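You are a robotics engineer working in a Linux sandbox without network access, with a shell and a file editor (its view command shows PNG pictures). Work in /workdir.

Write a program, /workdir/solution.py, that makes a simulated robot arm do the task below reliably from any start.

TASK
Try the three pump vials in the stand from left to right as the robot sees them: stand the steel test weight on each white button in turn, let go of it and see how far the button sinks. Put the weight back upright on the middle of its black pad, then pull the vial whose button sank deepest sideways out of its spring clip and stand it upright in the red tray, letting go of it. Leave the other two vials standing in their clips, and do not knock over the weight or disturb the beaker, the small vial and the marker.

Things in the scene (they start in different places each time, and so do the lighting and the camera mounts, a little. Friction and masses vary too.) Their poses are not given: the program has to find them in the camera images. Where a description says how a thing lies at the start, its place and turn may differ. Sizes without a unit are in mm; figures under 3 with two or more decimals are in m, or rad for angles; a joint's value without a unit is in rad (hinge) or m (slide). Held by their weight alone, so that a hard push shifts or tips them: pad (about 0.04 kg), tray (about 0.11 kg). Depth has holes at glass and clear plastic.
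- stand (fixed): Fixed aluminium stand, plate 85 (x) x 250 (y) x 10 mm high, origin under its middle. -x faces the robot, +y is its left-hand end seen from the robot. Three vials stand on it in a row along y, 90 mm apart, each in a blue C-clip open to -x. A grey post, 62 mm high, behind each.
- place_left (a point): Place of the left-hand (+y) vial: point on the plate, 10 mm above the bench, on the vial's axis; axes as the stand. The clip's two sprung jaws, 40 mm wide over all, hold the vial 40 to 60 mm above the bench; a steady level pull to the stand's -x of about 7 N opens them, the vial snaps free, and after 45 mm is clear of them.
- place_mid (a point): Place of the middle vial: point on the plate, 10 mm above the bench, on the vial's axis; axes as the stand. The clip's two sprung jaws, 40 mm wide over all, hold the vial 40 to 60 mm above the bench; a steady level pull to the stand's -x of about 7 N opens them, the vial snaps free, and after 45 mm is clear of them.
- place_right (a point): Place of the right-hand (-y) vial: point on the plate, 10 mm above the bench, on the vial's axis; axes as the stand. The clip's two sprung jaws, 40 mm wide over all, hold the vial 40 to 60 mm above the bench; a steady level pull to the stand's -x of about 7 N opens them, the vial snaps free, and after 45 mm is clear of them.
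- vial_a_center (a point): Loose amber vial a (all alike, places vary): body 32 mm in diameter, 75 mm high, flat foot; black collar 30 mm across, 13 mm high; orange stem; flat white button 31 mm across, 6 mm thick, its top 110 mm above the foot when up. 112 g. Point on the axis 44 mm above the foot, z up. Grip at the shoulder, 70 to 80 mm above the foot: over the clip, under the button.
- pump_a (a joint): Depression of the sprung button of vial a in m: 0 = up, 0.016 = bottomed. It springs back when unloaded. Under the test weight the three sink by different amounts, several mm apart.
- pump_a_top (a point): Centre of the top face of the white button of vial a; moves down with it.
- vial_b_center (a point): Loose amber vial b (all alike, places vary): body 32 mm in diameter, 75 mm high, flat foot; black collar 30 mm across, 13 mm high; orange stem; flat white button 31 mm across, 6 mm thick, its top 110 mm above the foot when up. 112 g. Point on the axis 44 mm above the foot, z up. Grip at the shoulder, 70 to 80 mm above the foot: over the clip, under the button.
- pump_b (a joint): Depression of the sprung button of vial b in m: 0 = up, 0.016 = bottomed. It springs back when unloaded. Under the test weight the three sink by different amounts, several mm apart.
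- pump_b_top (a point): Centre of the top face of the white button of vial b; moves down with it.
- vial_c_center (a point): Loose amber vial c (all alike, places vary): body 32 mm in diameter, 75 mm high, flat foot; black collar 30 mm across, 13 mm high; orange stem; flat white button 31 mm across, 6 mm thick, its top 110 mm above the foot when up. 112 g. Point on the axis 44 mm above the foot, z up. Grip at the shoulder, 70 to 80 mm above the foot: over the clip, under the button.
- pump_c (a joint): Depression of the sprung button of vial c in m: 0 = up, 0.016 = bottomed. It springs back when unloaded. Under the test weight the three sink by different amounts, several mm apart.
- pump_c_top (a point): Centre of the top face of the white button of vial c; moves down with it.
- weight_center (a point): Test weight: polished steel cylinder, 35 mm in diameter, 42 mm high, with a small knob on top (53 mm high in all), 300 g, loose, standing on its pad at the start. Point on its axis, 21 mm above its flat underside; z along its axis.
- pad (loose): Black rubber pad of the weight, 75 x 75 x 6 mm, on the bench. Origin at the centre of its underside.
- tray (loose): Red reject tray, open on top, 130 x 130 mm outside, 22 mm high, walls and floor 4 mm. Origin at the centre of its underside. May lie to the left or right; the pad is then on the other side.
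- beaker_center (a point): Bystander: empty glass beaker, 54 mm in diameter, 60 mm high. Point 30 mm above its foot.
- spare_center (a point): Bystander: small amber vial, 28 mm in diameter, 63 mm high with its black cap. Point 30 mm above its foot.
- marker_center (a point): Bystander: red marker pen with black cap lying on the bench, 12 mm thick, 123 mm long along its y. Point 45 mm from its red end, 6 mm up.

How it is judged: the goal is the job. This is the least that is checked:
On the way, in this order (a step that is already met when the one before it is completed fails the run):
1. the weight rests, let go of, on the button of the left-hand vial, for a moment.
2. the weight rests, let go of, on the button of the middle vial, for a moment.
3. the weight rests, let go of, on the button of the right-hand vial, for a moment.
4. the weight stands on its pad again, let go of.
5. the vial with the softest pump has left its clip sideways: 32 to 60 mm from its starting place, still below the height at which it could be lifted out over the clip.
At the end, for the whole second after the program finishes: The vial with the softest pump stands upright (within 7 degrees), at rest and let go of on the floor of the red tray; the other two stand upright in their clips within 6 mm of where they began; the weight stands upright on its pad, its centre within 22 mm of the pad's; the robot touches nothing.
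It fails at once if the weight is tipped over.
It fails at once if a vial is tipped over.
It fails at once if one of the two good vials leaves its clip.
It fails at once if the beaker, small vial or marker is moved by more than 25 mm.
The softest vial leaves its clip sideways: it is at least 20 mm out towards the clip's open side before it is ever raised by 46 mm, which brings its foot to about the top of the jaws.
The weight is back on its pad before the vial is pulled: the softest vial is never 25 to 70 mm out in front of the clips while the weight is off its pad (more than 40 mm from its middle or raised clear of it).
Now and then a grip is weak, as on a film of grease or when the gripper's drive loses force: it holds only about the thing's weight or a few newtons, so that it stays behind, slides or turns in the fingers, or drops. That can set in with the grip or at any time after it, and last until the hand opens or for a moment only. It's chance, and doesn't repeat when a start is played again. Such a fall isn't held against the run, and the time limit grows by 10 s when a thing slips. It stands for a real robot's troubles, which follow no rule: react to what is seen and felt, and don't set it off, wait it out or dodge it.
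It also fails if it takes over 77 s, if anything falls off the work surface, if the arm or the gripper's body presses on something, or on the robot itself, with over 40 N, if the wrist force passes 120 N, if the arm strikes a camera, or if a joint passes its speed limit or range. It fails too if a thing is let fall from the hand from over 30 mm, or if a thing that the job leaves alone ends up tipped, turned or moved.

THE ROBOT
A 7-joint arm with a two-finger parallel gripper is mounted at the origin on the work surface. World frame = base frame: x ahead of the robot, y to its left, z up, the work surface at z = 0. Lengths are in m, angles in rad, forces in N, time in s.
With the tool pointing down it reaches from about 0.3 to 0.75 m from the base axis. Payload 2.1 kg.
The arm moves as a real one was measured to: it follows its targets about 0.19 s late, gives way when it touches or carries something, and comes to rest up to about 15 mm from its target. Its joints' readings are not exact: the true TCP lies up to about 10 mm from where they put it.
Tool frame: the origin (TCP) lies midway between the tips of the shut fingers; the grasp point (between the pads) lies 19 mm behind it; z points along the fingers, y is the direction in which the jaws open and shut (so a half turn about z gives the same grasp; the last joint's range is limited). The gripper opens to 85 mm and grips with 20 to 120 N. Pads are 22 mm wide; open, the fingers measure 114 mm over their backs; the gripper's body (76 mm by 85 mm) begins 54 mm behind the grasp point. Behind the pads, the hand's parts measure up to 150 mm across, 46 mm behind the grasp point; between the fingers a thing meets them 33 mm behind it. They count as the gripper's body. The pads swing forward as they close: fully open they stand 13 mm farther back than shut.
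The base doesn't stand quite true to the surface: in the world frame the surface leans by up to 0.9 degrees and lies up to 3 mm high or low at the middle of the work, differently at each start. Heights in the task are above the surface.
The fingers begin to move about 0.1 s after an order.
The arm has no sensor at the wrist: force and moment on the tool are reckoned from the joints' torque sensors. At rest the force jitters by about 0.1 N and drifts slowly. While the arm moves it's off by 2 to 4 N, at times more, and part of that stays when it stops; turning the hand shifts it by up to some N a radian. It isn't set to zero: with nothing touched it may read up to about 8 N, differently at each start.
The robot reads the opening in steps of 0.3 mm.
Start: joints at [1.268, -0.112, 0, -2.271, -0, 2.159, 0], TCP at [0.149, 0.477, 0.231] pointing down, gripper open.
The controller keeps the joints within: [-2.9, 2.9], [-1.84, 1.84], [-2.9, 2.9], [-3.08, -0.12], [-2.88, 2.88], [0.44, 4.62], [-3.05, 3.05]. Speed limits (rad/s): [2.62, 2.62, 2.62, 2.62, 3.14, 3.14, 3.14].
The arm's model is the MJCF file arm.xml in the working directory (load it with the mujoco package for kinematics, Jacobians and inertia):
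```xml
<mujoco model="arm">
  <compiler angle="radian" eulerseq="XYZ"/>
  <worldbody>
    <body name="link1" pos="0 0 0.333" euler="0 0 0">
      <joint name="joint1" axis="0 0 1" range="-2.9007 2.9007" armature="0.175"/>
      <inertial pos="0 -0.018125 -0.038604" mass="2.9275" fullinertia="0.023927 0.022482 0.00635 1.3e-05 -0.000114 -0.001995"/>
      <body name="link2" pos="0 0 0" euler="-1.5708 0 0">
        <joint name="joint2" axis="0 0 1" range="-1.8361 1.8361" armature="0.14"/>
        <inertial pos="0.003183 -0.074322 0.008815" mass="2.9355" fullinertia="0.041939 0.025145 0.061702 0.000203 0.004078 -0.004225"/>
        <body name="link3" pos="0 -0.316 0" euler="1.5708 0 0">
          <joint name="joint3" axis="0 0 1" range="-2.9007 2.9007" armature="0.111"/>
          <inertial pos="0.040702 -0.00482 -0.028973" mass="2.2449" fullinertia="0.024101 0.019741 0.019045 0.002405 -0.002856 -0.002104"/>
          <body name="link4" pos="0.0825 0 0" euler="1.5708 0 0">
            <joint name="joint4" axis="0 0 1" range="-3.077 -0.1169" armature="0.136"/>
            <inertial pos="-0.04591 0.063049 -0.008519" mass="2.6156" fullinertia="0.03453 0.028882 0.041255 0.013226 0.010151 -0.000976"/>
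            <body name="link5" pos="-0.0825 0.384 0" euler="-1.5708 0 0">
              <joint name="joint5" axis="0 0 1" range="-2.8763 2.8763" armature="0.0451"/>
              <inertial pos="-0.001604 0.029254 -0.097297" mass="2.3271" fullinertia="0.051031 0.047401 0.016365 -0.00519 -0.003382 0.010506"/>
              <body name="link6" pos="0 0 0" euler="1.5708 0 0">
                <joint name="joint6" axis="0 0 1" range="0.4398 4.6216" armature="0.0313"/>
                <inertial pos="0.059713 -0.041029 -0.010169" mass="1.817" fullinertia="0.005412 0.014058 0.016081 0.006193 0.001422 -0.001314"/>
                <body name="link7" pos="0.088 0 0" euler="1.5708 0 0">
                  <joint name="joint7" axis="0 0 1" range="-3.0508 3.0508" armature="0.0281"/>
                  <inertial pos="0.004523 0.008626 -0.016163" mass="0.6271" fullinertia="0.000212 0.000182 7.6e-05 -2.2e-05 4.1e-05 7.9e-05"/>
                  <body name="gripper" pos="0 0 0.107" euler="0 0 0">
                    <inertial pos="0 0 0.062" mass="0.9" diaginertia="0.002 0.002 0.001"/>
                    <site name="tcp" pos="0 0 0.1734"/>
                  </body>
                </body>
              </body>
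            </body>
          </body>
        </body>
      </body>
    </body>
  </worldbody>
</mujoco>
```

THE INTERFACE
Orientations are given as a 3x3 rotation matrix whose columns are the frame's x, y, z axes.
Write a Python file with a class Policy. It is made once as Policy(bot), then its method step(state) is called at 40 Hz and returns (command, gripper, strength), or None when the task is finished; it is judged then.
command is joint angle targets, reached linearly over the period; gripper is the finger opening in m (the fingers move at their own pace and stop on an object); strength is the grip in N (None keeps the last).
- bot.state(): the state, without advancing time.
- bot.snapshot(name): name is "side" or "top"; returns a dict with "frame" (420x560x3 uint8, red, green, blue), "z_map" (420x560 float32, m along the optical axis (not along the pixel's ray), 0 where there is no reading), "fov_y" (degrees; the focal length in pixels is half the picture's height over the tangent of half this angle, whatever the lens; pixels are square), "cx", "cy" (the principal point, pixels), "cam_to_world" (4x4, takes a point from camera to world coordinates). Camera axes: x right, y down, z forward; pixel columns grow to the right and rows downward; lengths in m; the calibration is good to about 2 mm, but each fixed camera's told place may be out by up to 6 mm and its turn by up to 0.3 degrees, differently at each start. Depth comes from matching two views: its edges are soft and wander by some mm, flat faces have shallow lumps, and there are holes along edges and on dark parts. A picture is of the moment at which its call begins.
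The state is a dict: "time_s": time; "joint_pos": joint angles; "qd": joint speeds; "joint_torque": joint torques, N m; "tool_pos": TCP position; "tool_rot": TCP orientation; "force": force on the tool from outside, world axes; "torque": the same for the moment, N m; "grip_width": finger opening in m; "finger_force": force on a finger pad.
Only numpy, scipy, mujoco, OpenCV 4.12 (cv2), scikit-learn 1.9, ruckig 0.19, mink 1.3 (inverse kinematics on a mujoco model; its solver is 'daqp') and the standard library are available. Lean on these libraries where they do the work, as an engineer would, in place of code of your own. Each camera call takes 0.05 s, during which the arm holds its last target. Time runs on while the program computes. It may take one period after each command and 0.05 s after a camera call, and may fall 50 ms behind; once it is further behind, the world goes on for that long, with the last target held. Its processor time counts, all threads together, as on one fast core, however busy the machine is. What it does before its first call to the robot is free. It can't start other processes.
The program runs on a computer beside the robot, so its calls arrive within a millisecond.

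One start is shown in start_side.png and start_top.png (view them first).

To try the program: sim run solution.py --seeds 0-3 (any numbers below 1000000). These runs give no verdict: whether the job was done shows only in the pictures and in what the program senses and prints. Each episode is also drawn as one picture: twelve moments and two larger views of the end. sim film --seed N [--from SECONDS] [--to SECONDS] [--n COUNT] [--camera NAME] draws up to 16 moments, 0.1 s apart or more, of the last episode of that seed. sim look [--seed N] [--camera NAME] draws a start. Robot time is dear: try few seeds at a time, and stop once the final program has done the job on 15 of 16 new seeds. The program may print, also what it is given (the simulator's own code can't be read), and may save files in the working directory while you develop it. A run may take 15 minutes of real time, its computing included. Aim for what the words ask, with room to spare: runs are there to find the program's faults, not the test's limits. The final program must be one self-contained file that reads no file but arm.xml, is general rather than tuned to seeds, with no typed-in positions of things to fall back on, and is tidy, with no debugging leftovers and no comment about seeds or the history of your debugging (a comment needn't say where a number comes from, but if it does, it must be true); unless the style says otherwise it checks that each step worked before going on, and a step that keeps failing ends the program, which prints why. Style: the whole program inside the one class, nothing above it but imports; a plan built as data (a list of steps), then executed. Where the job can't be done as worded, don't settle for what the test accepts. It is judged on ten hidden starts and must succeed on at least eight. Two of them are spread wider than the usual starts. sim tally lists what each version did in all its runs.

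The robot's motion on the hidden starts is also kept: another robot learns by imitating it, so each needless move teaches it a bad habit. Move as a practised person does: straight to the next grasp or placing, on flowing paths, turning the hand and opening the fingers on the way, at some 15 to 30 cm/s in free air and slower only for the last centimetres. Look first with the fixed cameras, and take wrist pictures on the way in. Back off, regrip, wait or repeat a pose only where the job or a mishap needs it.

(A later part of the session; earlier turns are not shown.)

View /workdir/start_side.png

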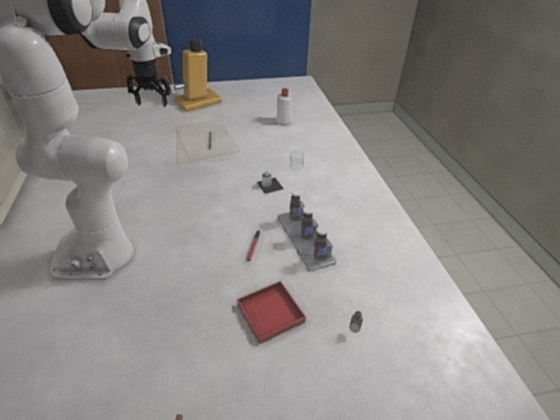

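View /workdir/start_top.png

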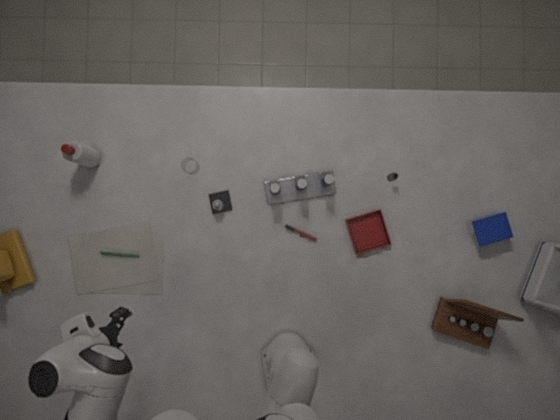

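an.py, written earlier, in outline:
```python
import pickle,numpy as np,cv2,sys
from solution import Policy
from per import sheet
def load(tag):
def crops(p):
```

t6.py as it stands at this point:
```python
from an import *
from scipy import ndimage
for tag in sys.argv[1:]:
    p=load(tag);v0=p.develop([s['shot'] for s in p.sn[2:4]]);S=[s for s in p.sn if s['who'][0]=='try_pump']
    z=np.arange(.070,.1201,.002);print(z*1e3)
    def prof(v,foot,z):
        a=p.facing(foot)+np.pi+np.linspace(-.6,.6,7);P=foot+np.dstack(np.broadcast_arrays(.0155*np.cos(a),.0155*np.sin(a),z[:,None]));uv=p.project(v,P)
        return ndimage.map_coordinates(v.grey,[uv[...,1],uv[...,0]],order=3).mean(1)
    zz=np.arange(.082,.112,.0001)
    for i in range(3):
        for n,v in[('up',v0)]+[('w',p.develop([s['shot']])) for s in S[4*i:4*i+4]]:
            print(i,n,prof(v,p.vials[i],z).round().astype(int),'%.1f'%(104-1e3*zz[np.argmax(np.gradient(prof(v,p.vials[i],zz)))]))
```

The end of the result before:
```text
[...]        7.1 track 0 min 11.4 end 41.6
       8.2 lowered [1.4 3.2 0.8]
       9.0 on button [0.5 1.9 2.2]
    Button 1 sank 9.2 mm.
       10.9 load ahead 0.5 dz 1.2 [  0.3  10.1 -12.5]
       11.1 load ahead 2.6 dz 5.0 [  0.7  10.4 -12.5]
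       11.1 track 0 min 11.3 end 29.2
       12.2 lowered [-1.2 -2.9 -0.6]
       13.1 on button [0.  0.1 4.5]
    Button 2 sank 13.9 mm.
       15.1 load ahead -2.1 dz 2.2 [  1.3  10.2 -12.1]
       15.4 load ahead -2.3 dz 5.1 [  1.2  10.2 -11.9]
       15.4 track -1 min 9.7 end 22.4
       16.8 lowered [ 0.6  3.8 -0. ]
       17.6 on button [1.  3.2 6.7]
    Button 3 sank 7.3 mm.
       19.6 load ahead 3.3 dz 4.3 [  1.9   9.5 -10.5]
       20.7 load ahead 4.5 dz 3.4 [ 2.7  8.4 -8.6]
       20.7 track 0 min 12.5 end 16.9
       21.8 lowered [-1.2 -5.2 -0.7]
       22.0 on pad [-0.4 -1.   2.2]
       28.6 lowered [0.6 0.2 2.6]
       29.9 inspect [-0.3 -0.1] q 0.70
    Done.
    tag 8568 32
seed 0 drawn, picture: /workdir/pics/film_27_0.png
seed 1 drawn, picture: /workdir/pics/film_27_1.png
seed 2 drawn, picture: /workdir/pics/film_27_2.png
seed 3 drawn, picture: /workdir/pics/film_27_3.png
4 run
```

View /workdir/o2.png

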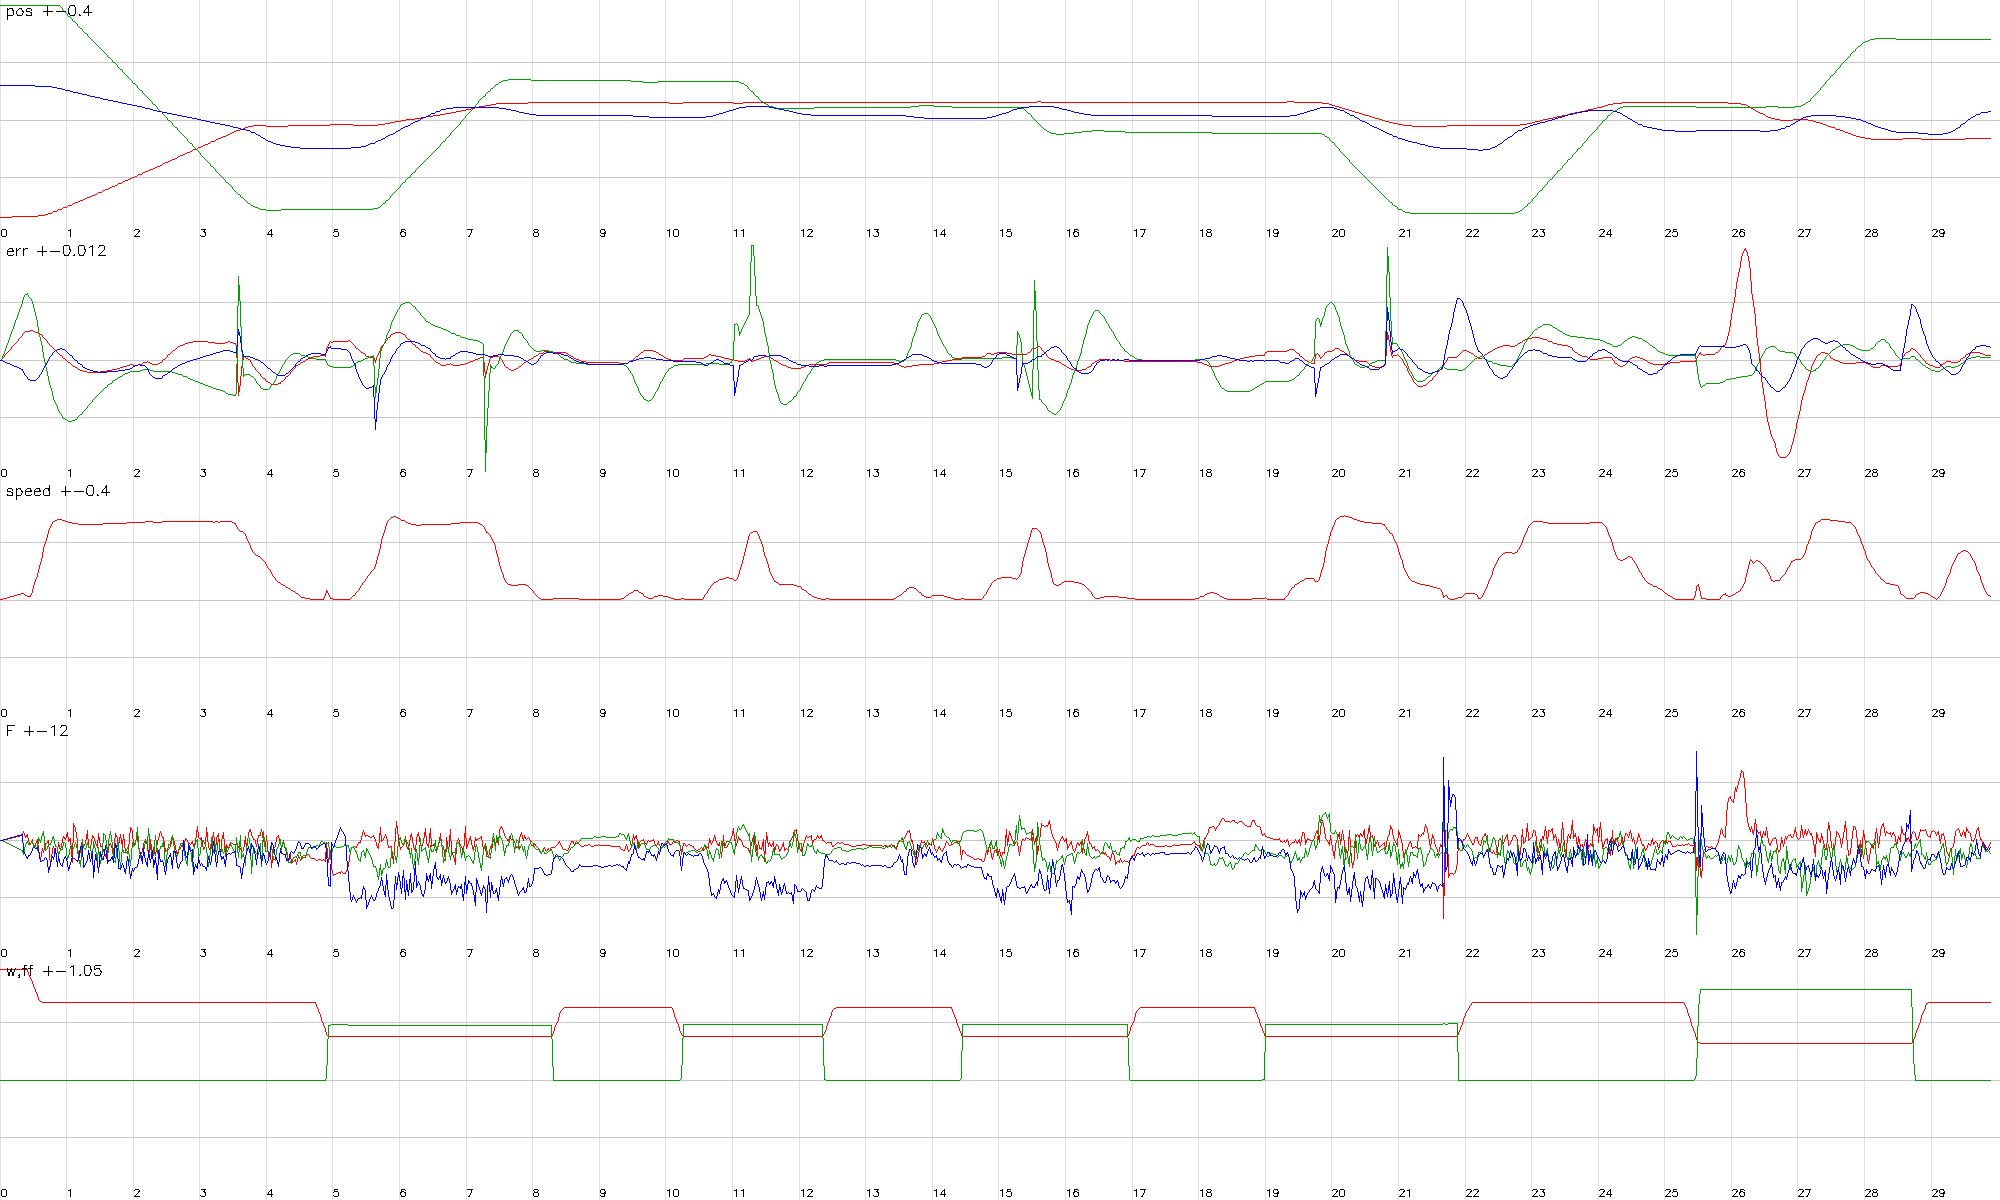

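```bash
cd /workdir; python an.py 22269 >/dev/null; cat > t6.py <<'E'
from an import *
ims=[]
for tag in sys.argv[1:]:
    p=load(tag);v0=p.develop([s['shot'] for s in p.sn[2:4]]);S=[s for s in p.sn if s['who'][0]=='try_pump']
    z=np.arange(.074,.1241,.002);print(tag,(z*1e3).round().astype(int))
    for i in range(3):
        T=[s for s in S if p.apart(s['st']['tool_pos'],p.vials[i])<.03][-4:]
        if not T: continue
        v=p.develop([s['shot'] for s in T])
        print(i,'w  ',p.shades_on(v,p.vials[i],.0155,z).mean(1).round().astype(int),'%.1f'%(p.read_sink(v,p.vials[i])*1e3))
        for vv in(v0,v):
            c=p.project(v,p.vials[i]+[0,0,.11]).round();a=cv2.resize(cv2.getRectSubPix(vv.rgb[...,::-1].astype(np.uint8).copy(),(25,45),tuple(c)),None,fx=10,fy=10,interpolation=cv2.INTER_CUBIC)
            k=p.read_sink(vv,p.vials[i]);an=p.facing(p.vials[i])+np.pi+np.linspace(-1,1,7)
            for P in p.vials[i]+np.c_[.0155*np.cos(an),.0155*np.sin(an),np.full(7,.104-k)]: cv2.circle(a,tuple(((p.project(v,P)-c+(12.5,22.5))*10).astype(int).tolist()),1,(0,0,255),-1)
            cv2.putText(a,'%s %.1f'%(tag,k*1e3),(2,14),0,.5,(0,255,255));ims.append(a)
sheet(ims,6,'o3.png')
E
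python t6.py 22269 8568 83798 22288
```

View /workdir/o.png

View /workdir/o3.png

```text
22269 [ 74  76  78  80  82  84  86  88  90  92  94  96  98 100 102 104 106 108 110 112 114 116 118 120 122 124]
0 w   [ 51  47  45  44  42  37  28  26  36  60  88 108 110  99  84  78  83  93 102 107 109 110 109 109 108 108] 11.4
1 w   [ 53  53  53  51  46  40  33  25  22  29  49  75  95 104  99  88  82  84  92 100 105 107 107 105 104 103] 8.9
2 w   [ 59  55  51  46  40  40  54  80 103 111 104  92  88  93 102 108 112 113 112 111 111 110 109 109 108 107] 16.4
8568 [ 74  76  78  80  82  84  86  88  90  92  94  96  98 100 102 104 106 108 110 112 114 116 118 120 122 124]
0 w   [ 51  50  45  41  39  37  32  25  22  31  54  82 103 110 108 106 104 103 103 102 102 103 103 102 102 102] 9.2
1 w   [ 61  56  49  42  35  29  30  45  71  98 114 118 116 111 107 105 105 105 105 105 106 106 106 105 104 103] 13.9
2 w   [ 55  56  54  53  51  47  42  36  30  30  39  61  89 109 112 100  86  82  88  97 105 108 108 108 107 107] 7.3
83798 [ 74  76  78  80  82  84  86  88  90  92  94  96  98 100 102 104 106 108 110 112 114 116 118 120 122 124]
0 w   [ 62  59  52  45  39  33  32  40  59  81 100 112 117 118 117 117 116 115 115 114 114 114 114 114 115 116] 12.7
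1 w   [ 57  55  52  48  46  44  40  31  22  18  28  51  79 104 119 125 125 122 120 119 118 118 118 118 118 119] 6.6
2 w   [ 54  55  54  53  54  51  42  28  22  33  60  91 114 125 127 126 125 124 124 123 123 123 122 121 121 121] 9.2
22288 [ 74  76  78  80  82  84  86  88  90  92  94  96  98 100 102 104 106 108 110 112 114 116 118 120 122 124]
0 w   [ 50  53  53  52  51  50  47  41  34  26  25  35  56  81 101 113 118 118 117 116 115 115 115 115 115 114] 4.9
1 w   [ 57  59  57  54  53  51  45  35  28  33  54  84 111 125 127 123 118 114 112 111 111 111 111 111 111 110] 8.5
2 w   [ 61  64  63  60  55  49  45  49  67  95 119 129 129 126 124 122 120 120 121 121 121 120 120 119 119 120] 12.6
```

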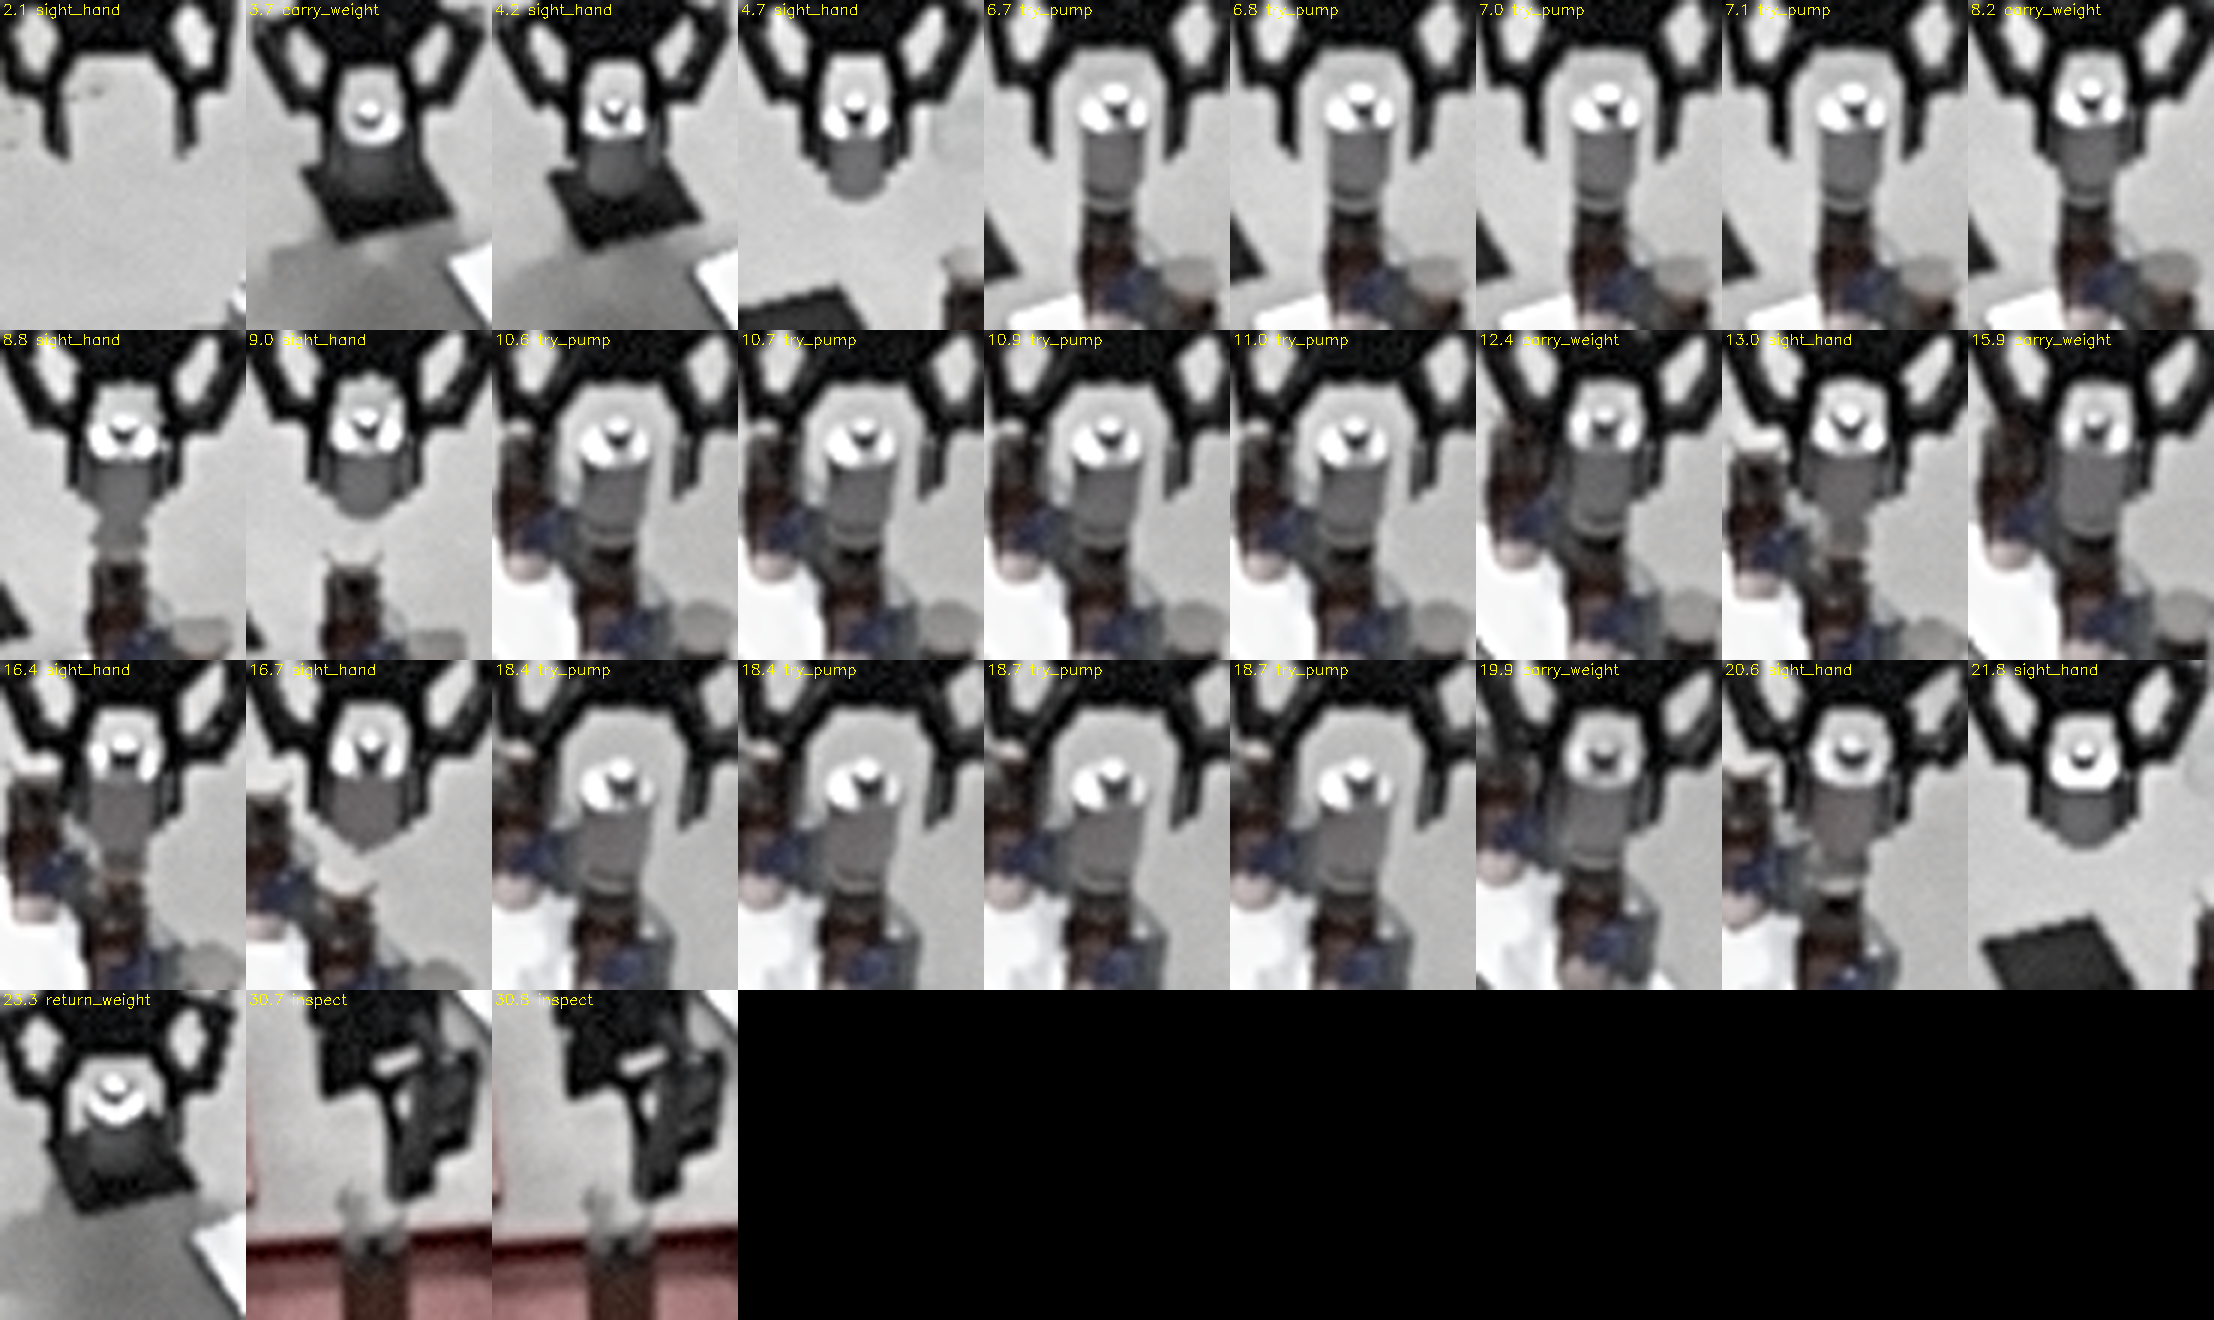

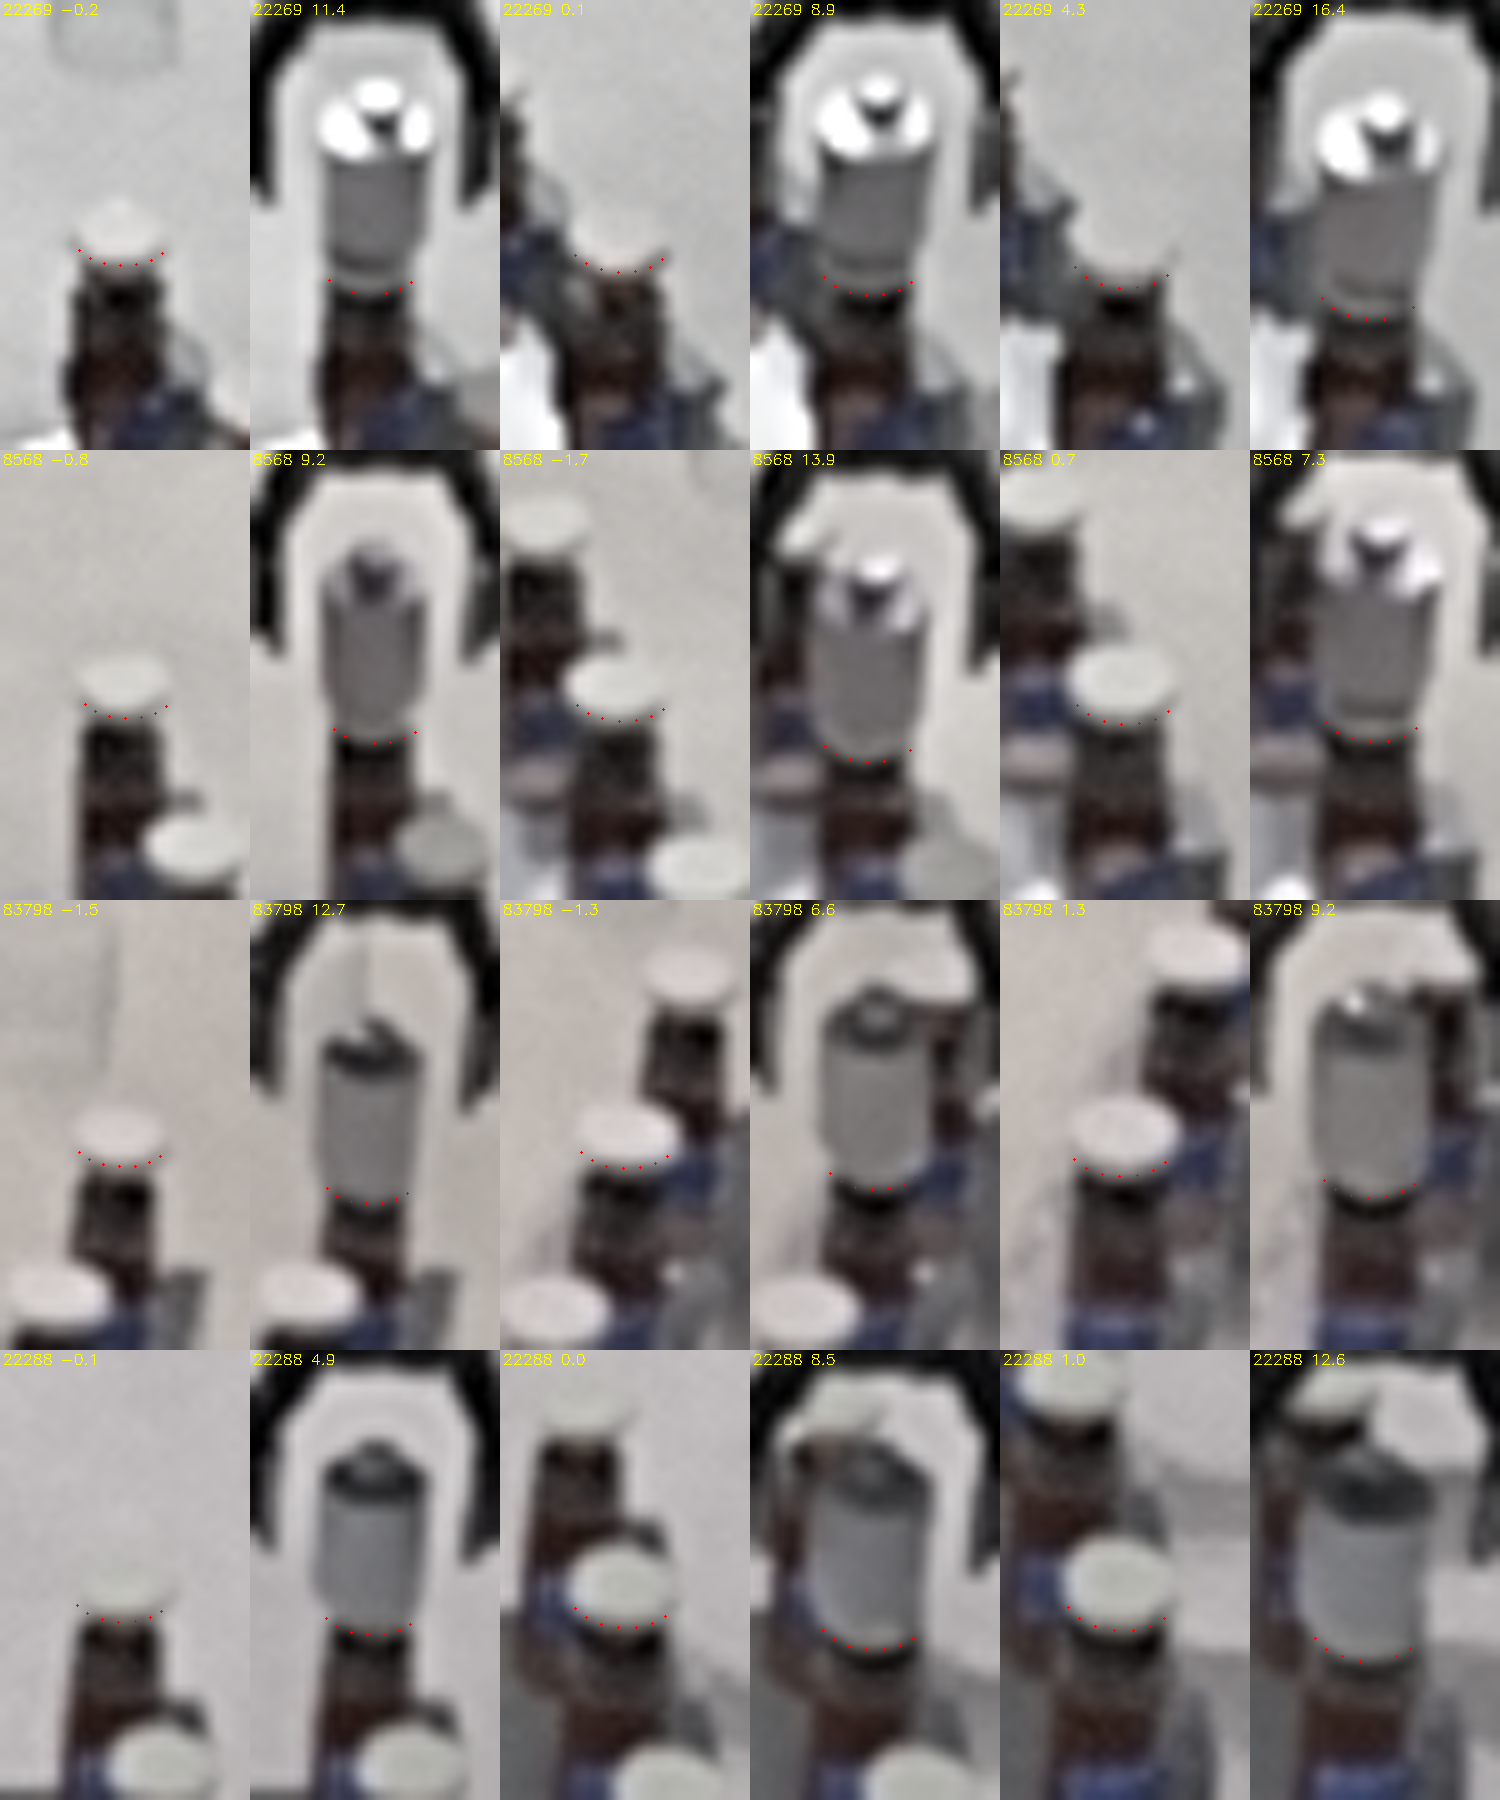

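```bash
cd /workdir; cat > t9.py <<'E'
from an import *
from types import SimpleNamespace as NS
np.set_printoptions(precision=2)
for tag in sys.argv[1:]:
    p=load(tag);v0=p.develop([s['shot'] for s in p.sn[2:4]]);S=[s for s in p.sn if s['who'][0]=='try_pump']
    V=[p.develop([s['shot'] for s in [s for s in S if p.apart(s['st']['tool_pos'],p.vials[i])<.03][-4:]]) for i in range(3)]
    for sh in(.3,.45,.6,.8,1.1):
        parts=[x for f in p.vials for x in p.vial_parts(f)[:2]+[(f+p.cylinder(.0155,.104,.11),sh),(f+p.cylinder(.0155,.11,.11),1.1)]]
        s,q=p.match(v0,parts,4);b=p.vials[1]+[0,0,.11];d=p.at_height(v0,p.bench,p.project(v0,b)+s,.12)-b
        print(tag,sh,'q %.3f'%q,d[:2]*1e3,np.array([p.read_sink(V[i],p.vials[i]+d) for i in range(3)])*1e3)
    for i,s in enumerate(p.sn):
        if s['who'][0]=='carry_weight':
            a=p.develop([s['shot']]);n=p.sn[i+1];b=p.develop([n['shot']]);f=s['st']['tool_pos']+s['offset']-[0,0,.01];mv=n['st']['tool_pos']-s['st']['tool_pos']
            g=p.weight_shades(a,f);sl=np.arange(-.002,mv[2]+.003,.002)
            nc=lambda x,y:np.corrcoef(x.ravel(),y.ravel())[0,1]
            print('   %.1f'%s['st']['time_s'],mv*1e3,np.array([nc(g,p.weight_shades(b,f+mv-[0,0,k])) for k in sl]))
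E
python t9.py 22269 8568 83798 22288
```

```text
22269 0.3 q 0.690 [-1.33 -3.87] [ 8.22  5.47 12.59]
22269 0.45 q 0.700 [-1.07 -2.96] [ 8.93  6.27 13.45]
22269 0.6 q 0.710 [-0.9  -2.36] [ 9.4   6.79 14.04]
22269 0.8 q 0.717 [-0.35 -1.21] [10.38  7.85 15.22]
22269 1.1 q 0.723 [-0.09 -0.3 ] [11.14  8.65 16.09]
   3.7 [-1.19 -0.48  8.96] [ 0.81  0.91  0.88  0.72  0.44  0.11 -0.07]
   8.2 [ 0.35  0.04 20.75] [ 0.76  0.91  0.63  0.22 -0.12 -0.32 -0.37 -0.37 -0.31 -0.2  -0.06  0.07  0.1 ]
   12.4 [ 1.23  0.02 17.71] [ 0.45  0.73  0.55  0.12 -0.36 -0.68 -0.82 -0.8  -0.64 -0.34  0.    0.15]
   15.9 [ 0.1  -1.17 17.32] [ 0.55  0.82  0.67  0.41 -0.03 -0.63 -0.79 -0.62 -0.36 -0.13  0.02  0.08]
   19.9 [ 1.24 -0.17 26.  ] [ 0.77  0.88  0.64  0.22 -0.2  -0.49 -0.63 -0.63 -0.54 -0.38 -0.1   0.13  0.17  0.12  0.08  0.06]
8568 0.3 q 0.831 [-1.3  -4.22] [ 6.07 10.43  3.51]
8568 0.45 q 0.836 [-1.13 -3.56] [ 6.54 10.96  4.08]
8568 0.6 q 0.839 [-0.77 -2.95] [ 7.02 11.49  4.67]
8568 0.8 q 0.838 [-0.51 -1.97] [ 7.74 12.28  5.53]
8568 1.1 q 0.831 [-0.17 -0.66] [ 8.68 13.33  6.68]
   5.0 [-1.49  0.95  8.89] [0.95 0.98 0.95 0.84 0.68 0.48 0.35]
   10.3 [ 0.02 -0.03 18.73] [ 0.68  0.81  0.64  0.38  0.15 -0.04 -0.2  -0.23 -0.15 -0.09 -0.09 -0.13]
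   14.5 [ 0.4   0.1  23.79] [ 0.88  0.87  0.53 -0.01 -0.42 -0.58 -0.43 -0.11  0.18  0.35  0.35  0.21  0.09  0.08  0.12]
   19.1 [-1.   1.7 16.5] [ 0.79  0.85  0.66  0.31 -0.09 -0.32 -0.4  -0.37 -0.22 -0.01  0.11]
83798 0.3 q 0.760 [-0.8  -3.69] [10.1   3.78  6.04]
83798 0.45 q 0.773 [-0.53 -2.69] [10.8   4.55  6.9 ]
83798 0.6 q 0.779 [-0.46 -1.66] [11.49  5.3   7.73]
83798 0.8 q 0.786 [-0.18 -0.66] [12.2   6.08  8.59]
83798 1.1 q 0.794 [0.09 0.33] [12.91  6.85  9.44]
   5.3 [-0.78  0.43  8.81] [0.75 0.83 0.83 0.77 0.66 0.53 0.41]
   10.8 [ 0.82  0.14 21.6 ] [ 0.9   0.97  0.89  0.72  0.48  0.28  0.17  0.14  0.15  0.17  0.16  0.02 -0.14 -0.23]
   14.6 [ 0.11  0.01 16.39] [ 0.91  0.9   0.79  0.64  0.49  0.36  0.28  0.25  0.22  0.15 -0.01]
   18.4 [-0.65  0.03 18.9 ] [ 0.94  0.96  0.85  0.63  0.43  0.28  0.2   0.16  0.12  0.03 -0.12 -0.22]
22288 0.3 q 0.789 [-1.34 -3.49] [2.11 5.37 9.12]
22288 0.45 q 0.800 [-1.01 -2.62] [2.8  6.15 9.99]
22288 0.6 q 0.810 [-0.67 -1.75] [ 3.5   6.92 10.86]
22288 0.8 q 0.818 [-0.15 -0.93] [ 4.25  7.74 11.77]
22288 1.1 q 0.826 [ 0.19 -0.05] [ 4.94  8.52 12.64]
   5.2 [0.04 0.04 9.24] [0.58 0.68 0.74 0.73 0.67 0.58 0.49 0.43]
   9.6 [-0.23 -0.25 14.38] [0.89 0.98 0.94 0.83 0.67 0.49 0.33 0.23 0.18 0.16]
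   13.7 [ 1.63 -0.39 16.65] [0.92 0.97 0.95 0.86 0.75 0.66 0.58 0.52 0.45 0.33 0.1 ]
   17.6 [ 1.69 -1.31 21.95] [ 0.9   0.97  0.94  0.78  0.57  0.4   0.31  0.27  0.27  0.25  0.19  0.06 -0.08 -0.15]
```

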